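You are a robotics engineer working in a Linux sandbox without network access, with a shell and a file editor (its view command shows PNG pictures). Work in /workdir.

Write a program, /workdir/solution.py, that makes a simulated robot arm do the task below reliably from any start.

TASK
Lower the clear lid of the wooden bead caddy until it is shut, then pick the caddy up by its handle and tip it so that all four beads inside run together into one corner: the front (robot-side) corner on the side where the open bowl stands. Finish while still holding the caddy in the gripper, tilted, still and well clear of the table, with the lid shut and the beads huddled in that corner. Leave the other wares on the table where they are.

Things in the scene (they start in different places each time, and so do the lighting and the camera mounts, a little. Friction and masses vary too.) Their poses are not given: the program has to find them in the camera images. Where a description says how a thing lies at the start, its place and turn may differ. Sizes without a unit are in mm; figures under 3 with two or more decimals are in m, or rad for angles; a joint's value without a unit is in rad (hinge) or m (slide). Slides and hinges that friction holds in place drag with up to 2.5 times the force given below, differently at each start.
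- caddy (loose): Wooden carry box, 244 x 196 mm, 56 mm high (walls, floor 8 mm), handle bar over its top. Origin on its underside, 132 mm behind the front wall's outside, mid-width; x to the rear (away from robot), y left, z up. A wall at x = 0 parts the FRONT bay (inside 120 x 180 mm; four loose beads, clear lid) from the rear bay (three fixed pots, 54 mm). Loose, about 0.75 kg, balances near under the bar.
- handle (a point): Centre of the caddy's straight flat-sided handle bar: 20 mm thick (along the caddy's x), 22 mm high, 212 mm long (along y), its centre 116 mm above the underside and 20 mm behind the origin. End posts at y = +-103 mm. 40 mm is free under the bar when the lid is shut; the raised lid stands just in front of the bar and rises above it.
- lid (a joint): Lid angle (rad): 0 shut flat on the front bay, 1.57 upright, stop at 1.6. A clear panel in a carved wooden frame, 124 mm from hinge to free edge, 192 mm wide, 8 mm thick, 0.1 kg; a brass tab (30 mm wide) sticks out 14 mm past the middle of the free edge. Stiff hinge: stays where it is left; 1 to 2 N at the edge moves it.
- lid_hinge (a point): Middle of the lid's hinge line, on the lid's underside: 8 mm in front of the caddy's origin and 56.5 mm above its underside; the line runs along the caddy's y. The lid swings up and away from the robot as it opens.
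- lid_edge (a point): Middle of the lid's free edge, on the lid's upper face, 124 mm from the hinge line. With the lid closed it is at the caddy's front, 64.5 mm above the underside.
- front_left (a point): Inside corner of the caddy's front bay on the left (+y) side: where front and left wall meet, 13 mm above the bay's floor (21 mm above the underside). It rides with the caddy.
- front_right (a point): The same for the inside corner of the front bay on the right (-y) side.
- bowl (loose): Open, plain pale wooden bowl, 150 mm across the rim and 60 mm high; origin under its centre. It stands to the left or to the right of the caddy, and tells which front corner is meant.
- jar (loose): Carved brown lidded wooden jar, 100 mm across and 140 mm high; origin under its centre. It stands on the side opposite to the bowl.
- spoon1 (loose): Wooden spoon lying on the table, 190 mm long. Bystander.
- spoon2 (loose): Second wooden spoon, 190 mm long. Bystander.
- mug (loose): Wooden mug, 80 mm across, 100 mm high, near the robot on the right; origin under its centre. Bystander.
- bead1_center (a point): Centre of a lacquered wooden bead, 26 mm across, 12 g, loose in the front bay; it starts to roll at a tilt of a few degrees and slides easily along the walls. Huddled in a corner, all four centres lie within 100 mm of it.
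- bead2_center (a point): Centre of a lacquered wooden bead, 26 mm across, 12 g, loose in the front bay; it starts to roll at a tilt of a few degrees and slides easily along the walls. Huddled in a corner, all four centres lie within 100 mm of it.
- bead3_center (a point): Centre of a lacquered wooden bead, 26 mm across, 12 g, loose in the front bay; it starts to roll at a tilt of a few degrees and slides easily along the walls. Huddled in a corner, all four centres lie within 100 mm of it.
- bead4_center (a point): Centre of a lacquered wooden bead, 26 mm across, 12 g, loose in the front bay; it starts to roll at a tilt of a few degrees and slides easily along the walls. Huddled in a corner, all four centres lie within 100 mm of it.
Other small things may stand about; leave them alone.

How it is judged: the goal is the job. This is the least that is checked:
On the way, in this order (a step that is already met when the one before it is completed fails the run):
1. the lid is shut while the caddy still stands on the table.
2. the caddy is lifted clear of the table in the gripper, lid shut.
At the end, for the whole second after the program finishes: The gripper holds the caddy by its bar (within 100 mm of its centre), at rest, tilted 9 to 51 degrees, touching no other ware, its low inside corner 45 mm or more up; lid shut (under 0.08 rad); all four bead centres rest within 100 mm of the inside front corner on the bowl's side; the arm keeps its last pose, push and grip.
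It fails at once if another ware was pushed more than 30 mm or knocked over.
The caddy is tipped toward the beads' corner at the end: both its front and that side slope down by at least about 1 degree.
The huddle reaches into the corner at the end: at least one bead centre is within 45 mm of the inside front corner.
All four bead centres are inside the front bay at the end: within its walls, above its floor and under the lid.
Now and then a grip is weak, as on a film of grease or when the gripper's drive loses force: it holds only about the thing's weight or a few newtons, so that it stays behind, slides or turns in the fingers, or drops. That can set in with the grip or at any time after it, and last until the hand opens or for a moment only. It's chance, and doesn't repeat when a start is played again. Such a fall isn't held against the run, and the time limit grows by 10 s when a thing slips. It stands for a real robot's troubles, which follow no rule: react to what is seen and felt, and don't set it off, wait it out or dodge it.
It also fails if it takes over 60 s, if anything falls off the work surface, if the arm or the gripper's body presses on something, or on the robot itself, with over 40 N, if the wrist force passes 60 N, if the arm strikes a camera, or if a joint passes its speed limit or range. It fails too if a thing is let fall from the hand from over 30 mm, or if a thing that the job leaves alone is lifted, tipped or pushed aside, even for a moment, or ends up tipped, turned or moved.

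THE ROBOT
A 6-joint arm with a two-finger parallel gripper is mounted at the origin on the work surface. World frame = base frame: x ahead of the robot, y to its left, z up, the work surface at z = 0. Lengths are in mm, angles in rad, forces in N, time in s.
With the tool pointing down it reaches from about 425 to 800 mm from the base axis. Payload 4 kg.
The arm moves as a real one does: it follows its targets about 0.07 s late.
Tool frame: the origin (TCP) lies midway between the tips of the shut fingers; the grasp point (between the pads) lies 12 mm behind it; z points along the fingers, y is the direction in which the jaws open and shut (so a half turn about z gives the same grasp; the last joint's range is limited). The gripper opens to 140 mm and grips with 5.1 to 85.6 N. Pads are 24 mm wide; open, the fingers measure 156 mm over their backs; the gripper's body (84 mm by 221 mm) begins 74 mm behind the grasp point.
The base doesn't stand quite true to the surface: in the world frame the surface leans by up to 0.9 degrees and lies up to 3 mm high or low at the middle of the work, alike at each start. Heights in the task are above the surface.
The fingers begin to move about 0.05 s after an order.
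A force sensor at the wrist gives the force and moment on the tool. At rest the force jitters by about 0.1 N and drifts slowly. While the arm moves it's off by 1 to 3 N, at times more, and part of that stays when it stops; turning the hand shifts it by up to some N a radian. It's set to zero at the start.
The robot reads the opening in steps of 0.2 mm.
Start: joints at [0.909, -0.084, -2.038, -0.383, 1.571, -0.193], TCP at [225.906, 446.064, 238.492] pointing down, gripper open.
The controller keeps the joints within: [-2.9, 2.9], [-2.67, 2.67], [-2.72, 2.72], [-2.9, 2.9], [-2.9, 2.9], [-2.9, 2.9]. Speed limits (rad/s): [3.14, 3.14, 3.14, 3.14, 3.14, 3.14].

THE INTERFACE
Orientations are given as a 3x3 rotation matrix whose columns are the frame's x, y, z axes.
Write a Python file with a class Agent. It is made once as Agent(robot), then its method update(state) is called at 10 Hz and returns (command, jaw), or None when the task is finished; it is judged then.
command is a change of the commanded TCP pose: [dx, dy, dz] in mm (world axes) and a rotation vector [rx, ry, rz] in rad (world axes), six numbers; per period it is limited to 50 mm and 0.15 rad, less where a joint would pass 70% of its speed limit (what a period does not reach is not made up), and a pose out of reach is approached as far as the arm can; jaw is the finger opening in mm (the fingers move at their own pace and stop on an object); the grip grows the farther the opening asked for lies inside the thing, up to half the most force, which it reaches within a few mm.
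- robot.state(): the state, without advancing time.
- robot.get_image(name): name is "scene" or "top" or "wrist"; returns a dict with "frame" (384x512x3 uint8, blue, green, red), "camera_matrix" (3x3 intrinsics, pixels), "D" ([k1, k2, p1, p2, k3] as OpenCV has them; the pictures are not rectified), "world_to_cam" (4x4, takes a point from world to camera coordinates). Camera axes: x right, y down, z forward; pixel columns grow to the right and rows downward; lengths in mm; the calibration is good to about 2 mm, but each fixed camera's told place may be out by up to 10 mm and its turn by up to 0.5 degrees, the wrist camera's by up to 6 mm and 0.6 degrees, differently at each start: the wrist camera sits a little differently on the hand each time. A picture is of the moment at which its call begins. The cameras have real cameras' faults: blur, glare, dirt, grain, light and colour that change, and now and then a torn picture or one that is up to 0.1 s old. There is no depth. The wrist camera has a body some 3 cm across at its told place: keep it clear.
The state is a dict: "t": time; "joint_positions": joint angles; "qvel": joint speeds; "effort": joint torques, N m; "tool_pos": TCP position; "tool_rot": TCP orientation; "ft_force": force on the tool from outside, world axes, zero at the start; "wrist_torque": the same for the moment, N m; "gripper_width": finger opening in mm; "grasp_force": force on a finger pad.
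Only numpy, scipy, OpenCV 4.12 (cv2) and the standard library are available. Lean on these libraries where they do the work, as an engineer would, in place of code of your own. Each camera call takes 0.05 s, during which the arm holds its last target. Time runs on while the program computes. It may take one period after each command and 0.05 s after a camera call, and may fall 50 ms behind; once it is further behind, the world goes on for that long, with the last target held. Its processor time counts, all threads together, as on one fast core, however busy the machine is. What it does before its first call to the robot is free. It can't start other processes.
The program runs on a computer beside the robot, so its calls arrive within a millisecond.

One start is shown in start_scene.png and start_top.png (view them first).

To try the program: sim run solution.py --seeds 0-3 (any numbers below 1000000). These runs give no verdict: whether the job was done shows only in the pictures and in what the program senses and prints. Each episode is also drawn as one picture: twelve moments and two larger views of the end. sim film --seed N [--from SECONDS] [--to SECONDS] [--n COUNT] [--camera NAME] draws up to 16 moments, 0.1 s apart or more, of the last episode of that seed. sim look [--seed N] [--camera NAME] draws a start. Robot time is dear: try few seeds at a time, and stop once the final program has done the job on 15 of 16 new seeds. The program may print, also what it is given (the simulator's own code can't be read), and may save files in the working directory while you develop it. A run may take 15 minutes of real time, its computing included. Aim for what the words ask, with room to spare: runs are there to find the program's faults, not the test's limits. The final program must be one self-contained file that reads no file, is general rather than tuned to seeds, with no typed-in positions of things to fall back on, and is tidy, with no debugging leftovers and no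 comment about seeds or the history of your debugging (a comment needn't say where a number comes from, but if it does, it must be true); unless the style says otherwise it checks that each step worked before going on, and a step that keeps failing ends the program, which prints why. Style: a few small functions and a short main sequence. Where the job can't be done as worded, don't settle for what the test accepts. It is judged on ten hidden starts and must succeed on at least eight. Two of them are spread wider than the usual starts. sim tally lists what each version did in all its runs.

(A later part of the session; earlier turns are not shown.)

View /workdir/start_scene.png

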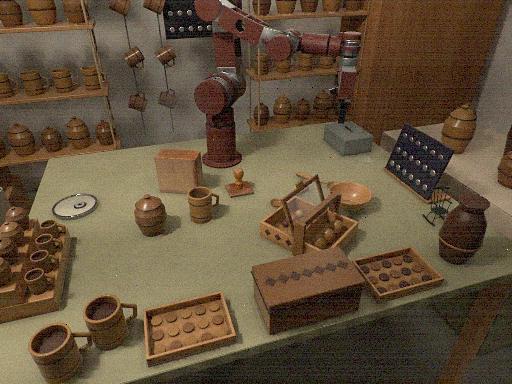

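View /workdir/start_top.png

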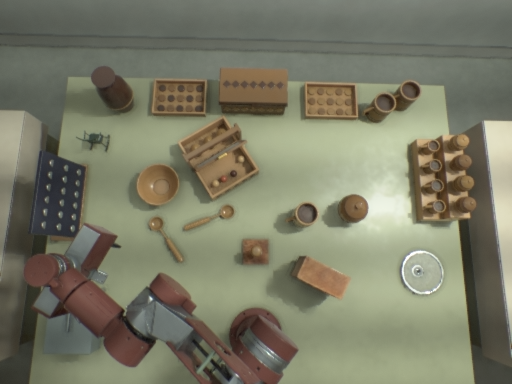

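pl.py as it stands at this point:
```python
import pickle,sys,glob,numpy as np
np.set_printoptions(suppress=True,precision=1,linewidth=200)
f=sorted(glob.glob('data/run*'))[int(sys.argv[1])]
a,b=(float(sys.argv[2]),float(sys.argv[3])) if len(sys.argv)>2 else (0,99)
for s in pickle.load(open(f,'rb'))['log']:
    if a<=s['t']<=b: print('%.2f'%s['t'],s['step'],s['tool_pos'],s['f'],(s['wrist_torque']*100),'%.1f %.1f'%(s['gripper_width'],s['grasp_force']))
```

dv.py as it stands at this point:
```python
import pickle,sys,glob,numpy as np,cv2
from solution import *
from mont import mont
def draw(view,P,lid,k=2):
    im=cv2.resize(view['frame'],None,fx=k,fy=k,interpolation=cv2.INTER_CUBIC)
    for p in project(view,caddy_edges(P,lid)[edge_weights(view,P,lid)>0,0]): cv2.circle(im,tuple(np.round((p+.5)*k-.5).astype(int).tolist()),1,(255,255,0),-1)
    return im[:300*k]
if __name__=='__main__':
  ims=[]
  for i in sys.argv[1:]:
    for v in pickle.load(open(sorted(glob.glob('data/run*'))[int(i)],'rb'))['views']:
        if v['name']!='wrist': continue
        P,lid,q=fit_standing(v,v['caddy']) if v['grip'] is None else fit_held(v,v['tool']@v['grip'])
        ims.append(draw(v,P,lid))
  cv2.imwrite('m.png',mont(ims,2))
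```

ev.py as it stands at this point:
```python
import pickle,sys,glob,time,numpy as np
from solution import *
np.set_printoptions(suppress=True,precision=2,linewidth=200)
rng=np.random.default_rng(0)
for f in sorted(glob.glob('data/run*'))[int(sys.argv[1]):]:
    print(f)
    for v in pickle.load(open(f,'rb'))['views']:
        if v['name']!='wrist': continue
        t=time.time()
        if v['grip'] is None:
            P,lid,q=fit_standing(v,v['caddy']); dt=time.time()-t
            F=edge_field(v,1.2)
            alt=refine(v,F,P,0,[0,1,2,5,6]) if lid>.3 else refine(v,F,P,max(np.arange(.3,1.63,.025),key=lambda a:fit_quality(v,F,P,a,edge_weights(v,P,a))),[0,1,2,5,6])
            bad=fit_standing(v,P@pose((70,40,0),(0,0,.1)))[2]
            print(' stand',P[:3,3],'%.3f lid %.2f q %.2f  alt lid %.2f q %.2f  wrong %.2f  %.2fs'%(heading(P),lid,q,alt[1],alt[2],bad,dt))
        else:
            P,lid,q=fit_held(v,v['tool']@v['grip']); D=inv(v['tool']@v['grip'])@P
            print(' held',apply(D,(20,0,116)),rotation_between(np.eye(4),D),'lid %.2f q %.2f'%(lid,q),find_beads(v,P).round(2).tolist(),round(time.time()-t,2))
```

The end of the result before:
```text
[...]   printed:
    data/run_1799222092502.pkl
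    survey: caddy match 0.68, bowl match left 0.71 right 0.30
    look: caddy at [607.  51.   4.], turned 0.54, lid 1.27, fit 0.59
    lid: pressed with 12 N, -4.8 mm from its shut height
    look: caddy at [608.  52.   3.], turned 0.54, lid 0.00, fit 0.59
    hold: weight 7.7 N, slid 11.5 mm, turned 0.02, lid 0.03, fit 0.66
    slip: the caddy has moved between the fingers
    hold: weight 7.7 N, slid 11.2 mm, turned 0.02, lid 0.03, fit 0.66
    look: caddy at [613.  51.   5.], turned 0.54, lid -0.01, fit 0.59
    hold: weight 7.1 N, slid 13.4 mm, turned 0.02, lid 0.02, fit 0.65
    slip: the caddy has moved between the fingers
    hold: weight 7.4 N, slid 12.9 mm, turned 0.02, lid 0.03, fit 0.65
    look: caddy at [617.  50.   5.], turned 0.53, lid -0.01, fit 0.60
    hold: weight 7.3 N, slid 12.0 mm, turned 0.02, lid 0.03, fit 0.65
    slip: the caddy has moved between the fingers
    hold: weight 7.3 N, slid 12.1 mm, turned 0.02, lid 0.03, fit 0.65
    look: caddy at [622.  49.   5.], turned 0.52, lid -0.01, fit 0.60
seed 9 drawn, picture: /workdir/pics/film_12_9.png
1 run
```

```bash
cd /workdir; python3 pl.py -1 16 33 | grep -v -E "look|rise"; python3 dv.py -1; python3 -c "
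import cv2;cv2.imwrite('m.png',cv2.imread('m.png')[:1800])"; python3 ev.py -3
```

View /workdir/m.png

```text
16.27 grasp/move/follow [662.7  83.8 249. ] [ 0.3 -0.   1.7] [-1.5  0.7 -0.7] 135.2 0.0
16.38 grasp/move/follow [659.8  82.2 241.2] [1.  1.4 1.4] [ 1.1 -1.9 -0.5] 115.8 0.0
16.48 grasp/move/follow [653.   78.3 224.5] [1.2 0.4 0.4] [-0.9 -0.4  0.2] 93.9 0.0
16.57 grasp/move/follow [644.8  73.7 204.3] [ 0.9  0.4 -0.2] [ 0.3 -0.1 -0.2] 74.6 0.0
16.68 grasp/move/follow [636.7  69.  185. ] [ 0.2  0.4 -0.9] [-3.3  2.9 -0.6] 70.5 0.0
16.77 grasp/move/follow [629.7  65.  168. ] [-1.3 -0.9 -0.7] [-3.1  4.6 -1.5] 70.0 0.0
16.88 grasp/move/follow [624.9  62.5 156.7] [-0.6 -0.8 -2.7] [-3.9  9.3 -0.5] 70.0 0.0
16.98 grasp/move/follow [624.7  61.8 154.9] [-0.3 -0.7 -1.2] [-2.9  4.8 -0.7] 70.0 0.0
17.07 grasp/move/follow [625.7  62.  156.1] [ 0.1 -0.1  0.2] [ 0.8 -0.4 -0.8] 70.0 0.0
17.18 grasp/tare [625.5  61.9 155.7] [ 0.1 -0.2 -0.4] [-1.8  2.8 -0. ] 70.0 0.0
17.27 grasp/tare [625.5  62.1 155.7] [-0.3 -0.  -0.1] [-0.1  2.8 -1.1] 70.0 0.0
17.38 grasp/tare [625.5  62.  155.4] [ 0.1 -0.1 -0.1] [-3.1  2.8 -0.3] 70.0 0.0
17.48 grasp/move/follow [625.5  61.9 155.3] [ 0.1 -0.2  0. ] [-2.4  3.7 -0.7] 70.0 0.0
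17.57 grasp/move/follow [625.7  61.9 155.1] [ 0.1 -0.3  0.4] [-1.9  2.2 -0. ] 70.0 0.0
17.68 grasp/move/follow [625.8  61.9 153. ] [ 0.4 -0.4  0.8] [-1.1  0.   0.1] 70.0 0.0
17.77 grasp/move/follow [625.4  61.9 148. ] [ 0.2 -0.9  1. ] [-1.8  1.  -0.6] 70.0 0.0
17.88 grasp/move/follow [625.1  61.8 141.7] [ 0.9  0.2 -0.5] [-1.2  2.7 -1.4] 70.0 0.0
17.98 grasp/move/follow [625.1  61.9 134.6] [0.7 0.5 0.2] [-2.1  2.  -0.1] 70.0 0.0
18.07 grasp/move/follow [625.   61.9 126.9] [ 0.3 -0.3 -0. ] [-2.   2.7 -0.4] 70.0 0.0
18.18 grasp/move/follow [624.9  61.8 119.3] [-1.1  0.4 -0.2] [-2.9  2.7 -1. ] 70.0 0.0
18.27 grasp/move/follow [624.8  61.9 112.2] [ 0.2 -0.3  0.3] [-3.3  3.3 -0.5] 70.0 0.0
18.38 grasp/move/follow [624.7  61.8 106.1] [-0.5 -0.3  0. ] [-2.4  3.1 -0.1] 70.0 0.0
18.48 grasp/move/follow [624.7  61.8 101.5] [-0.1 -0.1 -0.8] [-2.   3.8 -0.5] 70.0 0.0
18.57 grasp/move/follow [624.6  61.9  98.9] [ 0.1  0.  -0.3] [-3.   2.8  0.2] 70.0 0.0
18.68 grasp/move/follow [624.9  61.9  98.6] [ 0.1  0.  -0.3] [-1.2  2.7 -0.4] 70.0 0.0
18.77 grasp/move/follow [625.   61.8  98.8] [0.1 0.1 0.1] [-1.4  1.5 -0.4] 70.0 0.0
18.88 grasp/set_jaw/wait [625.   61.8  98.7] [0.1 0.4 0. ] [-1.1  2.8  0.1] 70.0 0.0
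18.98 grasp/set_jaw/wait [625.   61.8  98.7] [-0.1  0.2  0.2] [-1.   2.1 -1.2] 65.2 0.0
19.07 grasp/set_jaw/wait [625.   61.9  98.8] [ 0.4 -0.2  0.1] [-2.6  2.4 -0.8] 45.8 0.0
19.18 grasp/set_jaw/wait [624.9  61.9  98.7] [-0.1 -0.4  0. ] [-2.4  2.   0.6] 35.6 0.0
19.27 grasp/set_jaw/wait [625.   61.8  98.7] [ 0.4 -0.   0.1] [-1.8  2.4  0.4] 34.2 0.0
19.38 grasp/set_jaw/wait [624.9  61.8  98.7] [ 0.5 -0.  -0.1] [-1.6  1.8 -0.3] 34.0 0.0
19.48 grasp/tare [624.9  61.9  98.7] [0.4 0.  0. ] [-2.3  1.9  1.2] 34.0 0.0
19.57 grasp/tare [624.9  61.9  98.7] [ 0.2 -0.2 -0.1] [-1.1  2.4  0.2] 34.0 0.0
19.68 grasp/tare [624.9  61.8  98.7] [0.4 0.1 0. ] [-1.9  1.5 -0.6] 34.0 0.0
19.77 grasp/set_jaw/wait [624.9  61.9  98.6] [ 0.  -0.   0.1] [-2.4  2.5  0.1] 34.0 0.0
19.88 grasp/set_jaw/wait [624.9  61.8  98.7] [0. 0. 0.] [-1.   2.5  0. ] 29.2 0.0
19.98 grasp/set_jaw/wait [624.9  61.8  98.6] [ 1.   0.2 -0.3] [-10.4 -41.4  -3.7] 19.8 42.8
20.07 grasp/set_jaw/wait [624.8  61.9  98.6] [-2.1  0.5  1.1] [ 1.9 32.1 -1.2] 19.8 42.7
20.18 lift/carry/follow [624.8  61.9  98.5] [-1.8  0.4  0.7] [-1.  27.4 -0.3] 19.8 42.8
20.27 lift/carry/follow [624.8  61.9  98.6] [-0.1  0.4 -0.9] [ -3.1 -12.3  -1.5] 19.8 42.8
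20.38 lift/carry/follow [624.1  61.9  98.6] [ 0.4  0.5 -4. ] [ -3.8 -44.3  -1. ] 19.8 42.8
20.48 lift/carry/follow [622.8  62.   99. ] [ 0.3 -0.5 -6.8] [ -4.6 -32.1   0.1] 19.8 42.8
20.57 lift/carry/follow [622.6  62.1 101.3] [-0.5  0.3 -7.7] [ 2.2 -6.6  0.2] 19.8 42.8
20.68 lift/carry/follow [623.8  61.9 105.7] [ 0.6  0.4 -6.7] [  0.4 -14.5  -0.8] 19.8 42.8
20.77 lift/carry/follow [624.5  61.9 109.6] [ 0.1 -0.2 -7.3] [  4.3 -13.3  -0.6] 19.8 42.8
20.88 lift/carry/follow [624.5  61.9 112.5] [-0.2  0.2 -6.8] [  3.9 -10.7  -0.3] 19.8 42.8
20.98 lift/carry/follow [624.6  61.8 115.2] [ 0.2 -0.6 -7.2] [  3.7 -12.1  -0.3] 19.8 42.8
21.07 lift/carry/follow [624.8  61.8 117.3] [ 0.1  0.  -7.2] [  2.9 -13.8   0.1] 19.8 42.8
21.18 lift/carry/follow [624.9  61.8 118.5] [-0.3  0.2 -7.7] [  4.8 -13.2  -1.2] 19.8 42.8
21.27 lift/carry/follow [624.8  61.8 118.7] [-0.4  0.2 -7.8] [  2.9 -12.7  -0.6] 19.8 42.8
21.38 lift/carry/follow [624.7  61.8 118.5] [-0.3 -0.1 -7.8] [  3.8 -10.5  -1.3] 19.8 42.8
21.48 put_down/wait [624.8  61.8 118.6] [-0.3  0.3 -7.7] [  2.1 -13.8   0.2] 19.8 42.8
21.73 put_down/wait [624.8  61.8 118.7] [-0.3  0.4 -7.4] [  2.6 -11.7  -1.5] 19.8 42.8
21.82 put_down/wait [624.8  61.8 118.6] [-0.1  0.3 -7.7] [ 4.5 -9.6 -1.4] 19.8 42.8
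21.93 put_down/carry/follow [624.8  61.8 118.7] [-0.2  0.6 -7.7] [  4.2 -11.7  -1. ] 19.8 42.8
22.18 put_down/carry/follow [624.8  61.8 118.6] [-0.3  0.4 -7.8] [  4.3 -10.6  -1.3] 19.8 42.8
22.27 put_down/carry/follow [624.8  61.8 118.6] [-0.3  0.5 -7.5] [  3.7 -11.6  -2.2] 19.8 42.8
22.38 put_down/carry/follow [624.9  61.7 118.7] [-0.5  0.5 -7.6] [  3.6 -10.2   0. ] 19.8 42.8
22.48 put_down/carry/follow [625.1  62.  118.9] [ 0.   0.4 -7.5] [  3.4 -11.   -0.1] 19.8 42.8
22.57 put_down/carry/follow [625.2  62.1 119.1] [ 0.1  0.3 -7.3] [  5.4 -13.1  -0.3] 19.8 42.8
22.68 put_down/carry/follow [625.   61.8 118.9] [ 0.1 -0.1 -7.5] [ 1.7 -8.5 -0.6] 19.8 42.8
22.77 put_down/carry/follow [624.9  61.5 118.8] [-0.2  0.  -7.2] [ 1.1 -9.5 -0.5] 19.8 42.8
22.88 put_down/carry/follow [625.   61.3 118.9] [-0.1 -0.3 -7.1] [-0.1 -9.8 -0.8] 19.8 42.8
22.98 put_down/carry/follow [625.   61.1 118.9] [-0.3  0.2 -7.6] [ 1.  -9.8 -1.3] 19.8 42.8
23.07 put_down/carry/follow [625.   61.  118.8] [-0.3 -0.1 -7.2] [ 0.4 -9.8 -1.4] 19.8 42.8
23.18 put_down/carry/follow [625.   60.8 118.9] [-0.6 -0.2 -7.3] [ 0.8 -9.4 -0.4] 19.8 42.8
23.27 put_down/carry/follow [625.1  60.7 118.9] [-0.4  0.1 -7.2] [-0.4 -9.7 -1.2] 19.8 42.8
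23.38 put_down/carry/follow [625.   60.6 118.9] [-0.2  0.3 -7.2] [-0.6 -8.6 -0.2] 19.8 42.8
23.48 put_down/carry/follow [625.1  60.5 118.9] [-0.3  0.4 -7.2] [-0.6 -7.7 -0.8] 19.8 42.8
23.57 put_down/carry/follow [625.   60.3 118.9] [ 0.  -0.  -7.2] [-1.4 -7.6  0.2] 19.8 42.8
23.68 put_down/carry/follow [625.1  60.2 119. ] [ 0.   0.2 -7.3] [-2.2 -7.6 -0.3] 19.8 42.8
23.77 put_down/carry/follow [625.1  60.1 119. ] [ 0.   0.1 -7.5] [-1.8 -7.7 -0.3] 19.8 42.8
23.88 put_down/carry/follow [625.1  60.1 119. ] [-0.3 -0.1 -7.2] [-2.4 -7.5 -0.7] 19.8 42.8
23.98 put_down/carry/follow [625.1  60.  119. ] [-0.3  0.1 -7.2] [-2.8 -7.6 -0.7] 19.8 42.8
24.07 put_down/carry/follow [625.1  60.  119. ] [-0.2 -0.4 -7.4] [-1.4 -8.1 -1. ] 19.8 42.8
24.18 put_down/carry/follow [625.1  60.  119. ] [-0.3 -0.2 -7.2] [-1.6 -7.1 -0.8] 19.8 42.8
24.27 put_down/carry/follow [625.1  60.  118.9] [-0.2  0.1 -7.2] [-1.2 -7.3 -0.5] 19.8 42.8
24.38 put_down/feel_down/follow [625.1  60.  119. ] [-0.2 -0.1 -7.2] [-2.4 -7.6 -0.2] 19.8 42.8
24.48 put_down/feel_down/follow [625.3  60.  119.1] [-0.4 -0.2 -7.1] [-2.4 -2.6 -1.2] 19.8 42.8
24.57 put_down/feel_down/follow [625.8  60.  118.2] [ 0.3 -0.4 -7.3] [ -1.8 -12.4  -1.2] 19.8 42.8
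24.68 put_down/feel_down/follow [625.1  60.  115.7] [-0.6  0.  -7.1] [-3.2 -3.2 -2. ] 19.8 42.8
24.77 put_down/feel_down/follow [625.   60.  113.9] [ 0.1  0.3 -7. ] [-3.1 -7.5 -0.6] 19.8 42.8
24.88 put_down/feel_down/follow [625.2  60.  112.5] [-0.3  0.4 -7.4] [-2.4 -9.  -1.7] 19.8 42.8
24.98 put_down/feel_down/follow [625.2  60.  110.9] [-0.3  0.3 -7. ] [-2.2 -6.8 -0.8] 19.8 42.8
25.07 put_down/feel_down/follow [625.1  60.  109.3] [-0.5 -0.1 -7.2] [-1.3 -7.5 -2.2] 19.8 42.8
25.18 put_down/feel_down/follow [625.2  60.  107.9] [-0.2  0.3 -6.8] [-1.2 -7.5 -1.4] 19.8 42.8
25.27 put_down/feel_down/follow [625.2  60.  106.4] [-0.4 -0.3 -7.2] [-2.3 -6.9 -0.2] 19.8 42.8
25.38 put_down/feel_down/follow [625.1  60.  104.8] [-0.2  0.4 -7.2] [-2.7 -7.  -0.9] 19.8 42.8
25.48 put_down/feel_down/follow [625.1  60.  103.4] [ 0.1 -0.5 -7. ] [-1.3 -7.3  0.9] 19.8 42.8
25.57 put_down/feel_down/follow [625.2  60.  101.9] [-0.4  0.1 -6.7] [-0.9 -1.9 -1.3] 19.8 42.8
25.68 put_down/feel_down/follow [625.6  59.9 101. ] [-0.2  0.2 -4.2] [-26.3  25.8  -9.9] 19.8 42.7
25.77 put_down/feel_down/follow [626.   59.8 100.1] [-0.5  0.8 -1.8] [-41.1  45.  -14.2] 19.8 42.7
25.88 put_down/feel_down/follow [626.5  59.9  99.2] [ 0.4  1.3 -0.1] [-42.8  47.9 -12. ] 19.8 42.9
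25.98 put_down/set_jaw/wait [627.   59.7  98.4] [-3.7  0.7  7. ] [-39.6 126.9  -3.2] 19.8 42.9
26.07 put_down/set_jaw/wait [626.9  60.   97.2] [ 0.1 -0.6  0.3] [-11.3  -1.5   0.3] 24.6 0.0
26.18 put_down/set_jaw/wait [625.6  60.1  95.4] [-0.2  0.2 -0.5] [-4.9  5.4 -0.5] 44.0 0.0
26.27 put_down/set_jaw/wait [625.8  60.   95.6] [-0.4 -0.2  0.1] [-4.5  3.  -0.6] 64.3 0.0
26.38 put_down/set_jaw/wait [625.4  60.   95.3] [-0.2  0.1 -0.1] [-4.   4.4  0.2] 69.3 0.0
26.48 put_down/set_jaw/wait [625.5  59.9  95.3] [0.  0.1 0.1] [-3.4  4.1 -0.7] 70.0 0.0
26.57 put_down/set_jaw/wait [625.3  59.9  95.2] [-0.1 -0.1 -0.2] [-4.3  3.6 -0.4] 70.0 0.0
26.68 put_down/set_jaw/wait [625.3  59.8  95.2] [-0.1  0.1 -0.1] [-4.3  3.6 -0.6] 70.0 0.0
28.57 grasp/move/follow [663.9  85.8 247.5] [-0.2  0.2 -0.2] [-0.4  2.7 -0.4] 140.0 0.0
28.98 grasp/move/follow [663.8  84.9 247.4] [0.  0.3 1.2] [ 0.2  1.1 -2.4] 135.2 0.0
29.07 grasp/move/follow [661.3  82.7 240. ] [0.  0.2 1.6] [-0.1 -1.6 -0.6] 115.8 0.0
29.18 grasp/move/follow [655.3  78.6 223.8] [-0.2  0.  -0.3] [-0.1  0.3 -2.6] 93.9 0.0
29.27 grasp/move/follow [647.8  73.5 204.5] [-0.4 -1.4 -0.1] [-1.1  0.5 -1.8] 74.6 0.0
29.38 grasp/move/follow [640.8  68.3 186.1] [ 0.5 -0.4  0.6] [-1.3  3.1 -0.3] 70.5 0.0
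29.48 grasp/move/follow [634.3  63.9 169.3] [ 0.2 -1.4 -1.3] [-4.7  4.2 -0.8] 70.0 0.0
29.57 grasp/move/follow [630.   61.2 158.5] [-0.9 -1.1 -1.9] [-5.7  9.8  0.9] 70.0 0.0
29.68 grasp/move/follow [630.   60.6 156.8] [-0.9 -0.3 -0.4] [-3.5  4.6 -0.7] 70.0 0.0
29.77 grasp/move/follow [630.9  60.7 158. ] [-0.2  0.6  0.7] [ 1.  -0.7 -0.5] 70.0 0.0
29.88 grasp/tare [630.7  60.5 157.7] [-0.7 -0.1 -0.3] [-2.7  2.9 -1.3] 70.0 0.0
29.98 grasp/tare [630.8  60.6 157.7] [-0.4  0.   0.2] [-1.2  2.6 -0.8] 70.0 0.0
30.07 grasp/tare [630.7  60.6 157.4] [-0.1  0.3 -0.1] [-2.3  2.1 -1.2] 70.0 0.0
30.18 grasp/move/follow [630.7  60.6 157.2] [ 0.1 -0.  -0. ] [-1.7  3.3 -1.4] 70.0 0.0
30.27 grasp/move/follow [631.   60.7 157.1] [0.3 0.1 0.4] [-0.2  2.1 -0.4] 70.0 0.0
30.38 grasp/move/follow [631.2  60.6 155.1] [ 0.6 -0.5  0. ] [-1.4  1.4  0.2] 70.0 0.0
30.48 grasp/move/follow [630.7  60.7 150. ] [ 0.1 -0.4  0.4] [-0.8  2.8 -0.4] 70.0 0.0
30.57 grasp/move/follow [630.4  60.9 143.7] [-0.2 -0.5  0.2] [-2.4  1.8 -0.1] 70.0 0.0
30.68 grasp/move/follow [630.2  61.  136.4] [ 0.1 -0.1 -0. ] [-1.8  1.6  0.2] 70.0 0.0
30.77 grasp/move/follow [630.1  61.2 128.8] [0.4 0.3 0.4] [-1.6  2.4 -0.3] 70.0 0.0
30.88 grasp/move/follow [630.   61.3 121.1] [-0.2 -0.4  0.4] [-3.   2.4 -0.1] 70.0 0.0
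30.98 grasp/move/follow [629.9  61.4 114. ] [-0.2  0.1 -0.1] [-2.7  3.2 -1.6] 70.0 0.0
31.07 grasp/move/follow [629.8  61.5 107.9] [-0.  -0.1  0.4] [-2.2  4.6 -0.9] 70.0 0.0
31.18 grasp/move/follow [629.7  61.5 103.3] [-0.7 -0.1 -0.4] [-2.1  3.8 -1.2] 70.0 0.0
31.27 grasp/move/follow [629.6  61.6 100.6] [-0.4  0.1 -0.6] [-1.   3.4 -1.4] 70.0 0.0
31.38 grasp/move/follow [629.9  61.6 100.4] [-0.4 -0.1 -0. ] [-1.4  2.6 -1.8] 70.0 0.0
31.48 grasp/move/follow [630.   61.6 100.5] [-0.5 -0.1  0.4] [-3.   1.9 -2.3] 70.0 0.0
31.57 grasp/set_jaw/wait [630.   61.6 100.5] [-0.3  0.1 -0.1] [-1.6  1.2 -0.1] 70.0 0.0
31.68 grasp/set_jaw/wait [630.   61.6 100.5] [-0.5 -0.   0. ] [-2.3  3.  -1.1] 65.2 0.0
31.77 grasp/set_jaw/wait [630.   61.7 100.5] [-0.4 -0.1 -0.2] [-2.4  2.4 -2. ] 45.8 0.0
31.88 grasp/set_jaw/wait [630.   61.7 100.4] [-0.5 -0.2 -0.1] [-1.4  1.7 -1.4] 35.6 0.0
31.98 grasp/set_jaw/wait [630.   61.6 100.5] [-0.4 -0.2 -0.1] [-1.   1.5 -0.7] 34.2 0.0
32.08 grasp/set_jaw/wait [629.9  61.6 100.4] [-0.3 -0.1 -0.3] [-1.8  2.1 -0.5] 34.0 0.0
32.17 grasp/tare [629.9  61.7 100.4] [-0.1  0.2 -0.3] [-1.7  1.4 -0.3] 34.0 0.0
32.27 grasp/tare [629.9  61.6 100.4] [ 0.  -0.2 -0.4] [-1.3  2.3 -0.5] 34.0 0.0
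32.38 grasp/tare [630.   61.7 100.5] [-0.1 -0.1 -0.2] [-0.6  2.4 -0.7] 34.0 0.0
32.48 grasp/set_jaw/wait [629.9  61.6 100.4] [-0.1  0.1  0. ] [-0.9  4.  -0.5] 34.0 0.0
32.58 grasp/set_jaw/wait [629.9  61.6 100.4] [-0.   0.  -0.1] [-1.3  1.9 -1.4] 29.2 0.0
32.67 grasp/set_jaw/wait [629.9  61.7 100.3] [ 1.3 -0.6 -0.6] [-14.  -46.2  -3.3] 19.8 42.8
32.77 grasp/set_jaw/wait [629.8  61.8 100.3] [-2.2  0.1  1.1] [ 7.2 27.9  0.9] 19.8 42.8
32.88 lift/carry/follow [629.8  61.8 100.3] [-1.7  0.2  1. ] [ 4.3 27.3  2.1] 19.8 42.8
32.98 lift/carry/follow [629.8  61.8 100.3] [-0.1  0.1  0. ] [  0.2 -10.5   1.1] 19.8 42.8
data/run_1799221972298.pkl
 stand [583.3  -63.15  -3.43] -0.765 lid 1.22 q 0.68  alt lid -0.03 q 0.50  wrong 0.24  0.95s
 stand [583.85 -62.75  -2.24] -0.767 lid -0.03 q 0.59  alt lid 0.27 q 0.51  wrong 0.14  0.82s
 held [ 24.21  -2.57 106.38] [ 0.02  0.03 -0.  ] lid -0.01 q 0.60 [[-92.0, 60.0, 0.92], [-90.0, 18.0, 0.91], [-52.0, -54.0, 0.58], [-74.0, -18.0, 0.55]] 0.48
 held [ 24.39  -2.6  105.7 ] [ 0.02  0.03 -0.  ] lid 0.01 q 0.60 [[-94.0, 62.0, 0.93], [-90.0, 20.0, 0.92], [-52.0, -54.0, 0.59], [-76.0, -18.0, 0.57]] 0.44
 stand [588.24 -61.77  -2.98] -0.757 lid -0.01 q 0.59  alt lid 0.99 q 0.50  wrong 0.16  0.75s
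 held [ 24.26  -2.71 101.65] [ 0.02  0.03 -0.  ] lid 0.01 q 0.62 [[-100.0, 24.0, 0.91], [-104.0, 66.0, 0.72], [-66.0, -50.0, 0.68], [-86.0, -12.0, 0.49]] 0.36
 held [ 24.19  -2.67 102.12] [0.02 0.03 0.  ] lid 0.00 q 0.62 [[-100.0, 24.0, 0.91], [-104.0, 66.0, 0.71], [-64.0, -50.0, 0.66], [-74.0, -18.0, 0.47]] 0.33
 stand [592.84 -60.65  -2.54] -0.752 lid -0.02 q 0.59  alt lid 0.99 q 0.49  wrong 0.18  0.74s
 held [ 24.2   -2.43 105.91] [ 0.02  0.03 -0.  ] lid 0.01 q 0.61 [[-74.0, -48.0, 0.8], [-108.0, 28.0, 0.78], [-100.0, 68.0, 0.71], [-90.0, -10.0, 0.45]] 0.37
 held [ 24.28  -2.49 106.34] [ 0.02  0.03 -0.  ] lid 0.00 q 0.61 [[-74.0, -48.0, 0.81], [-108.0, 26.0, 0.77], [-100.0, 68.0, 0.73], [-90.0, -6.0, 0.44]] 0.36
 stand [597.1  -59.64  -2.77] -0.744 lid -0.02 q 0.60  alt lid 0.99 q 0.50  wrong 0.18  0.80s
 held [ 24.36  -2.5  105.62] [ 0.02  0.02 -0.  ] lid 0.02 q 0.62 [[-90.0, -40.0, 0.91], [-100.0, 28.0, 0.89], [-102.0, 72.0, 0.57], [-98.0, 0.0, 0.4]] 0.29
 held [ 24.38  -2.48 105.74] [ 0.02  0.02 -0.  ] lid 0.02 q 0.61 [[-90.0, -40.0, 0.91], [-100.0, 28.0, 0.9], [-102.0, 72.0, 0.57], [-102.0, -6.0, 0.39]] 0.25
 stand [601.57 -58.56  -2.32] -0.737 lid -0.02 q 0.60  alt lid 1.00 q 0.49  wrong 0.18  0.55s
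data/run_1799221972539.pkl
 stand [582.42 -34.75   5.35] 0.056 lid 1.50 q 0.62  alt lid -0.03 q 0.46  wrong 0.25  0.63s
 stand [583.96 -35.24   5.43] 0.057 lid -0.03 q 0.69  alt lid 0.28 q 0.56  wrong 0.19  0.59s
 held [ 21.14   3.14 114.28] [-0.01 -0.01  0.  ] lid 0.02 q 0.67 [[-98.0, 32.0, 0.87], [-52.0, 24.0, 0.85], [-62.0, -24.0, 0.63], [-80.0, -58.0, 0.57]] 0.37
 held [ 20.85   3.   114.21] [-0.   -0.01  0.  ] lid 0.01 q 0.71 [[-112.0, 22.0, 0.64], [-88.0, 76.0, 0.53], [-114.0, 76.0, 0.37], [-108.0, 48.0, 0.31]] 0.38
data/run_1799222092502.pkl
 stand [606.68  50.89   4.11] 0.541 lid 1.27 q 0.59  alt lid -0.07 q 0.41  wrong 0.06  0.74s
 stand [607.99  51.59   3.1 ] 0.541 lid 0.00 q 0.59  alt lid 0.22 q 0.51  wrong 0.13  0.59s
 held [ 21.02   1.92 104.55] [-0.01  0.02  0.  ] lid 0.03 q 0.66 [[-68.0, 12.0, 0.92], [-78.0, -62.0, 0.88], [-44.0, 68.0, 0.66], [-42.0, -34.0, 0.48]] 0.47
 held [ 20.88   1.95 104.76] [-0.01  0.02  0.  ] lid 0.03 q 0.66 [[-66.0, 12.0, 0.92], [-78.0, -62.0, 0.86], [-44.0, 68.0, 0.65], [-42.0, -34.0, 0.47]] 0.43
 stand [612.95  51.14   4.76] 0.538 lid -0.01 q 0.59  alt lid 0.21 q 0.51  wrong 0.13  0.92s
 held [ 21.26   1.7  102.56] [-0.01  0.02  0.01] lid 0.02 q 0.65 [[-70.0, 12.0, 0.92], [-80.0, -60.0, 0.86], [-46.0, 68.0, 0.63], [-42.0, -32.0, 0.6]] 0.38
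 held [ 21.35   1.81 103.08] [-0.01  0.02  0.  ] lid 0.03 q 0.65 [[-68.0, 12.0, 0.92], [-80.0, -60.0, 0.86], [-42.0, -32.0, 0.61], [-46.0, 68.0, 0.6]] 0.43
 stand [616.87  50.36   4.51] 0.531 lid -0.01 q 0.60  alt lid 0.21 q 0.51  wrong 0.08  0.84s
 held [ 21.34   2.33 104.01] [-0.01  0.02  0.01] lid 0.03 q 0.65 [[-70.0, 12.0, 0.9], [-80.0, -60.0, 0.88], [-42.0, -32.0, 0.69], [-48.0, 68.0, 0.66]] 0.28
 held [ 21.34   2.5  103.87] [-0.01  0.02  0.01] lid 0.03 q 0.65 [[-70.0, 12.0, 0.9], [-80.0, -60.0, 0.88], [-42.0, -32.0, 0.69], [-48.0, 68.0, 0.65]] 0.26
 stand [621.81  48.88   4.66] 0.524 lid -0.01 q 0.60  alt lid 0.21 q 0.51  wrong 0.13  0.64s
```

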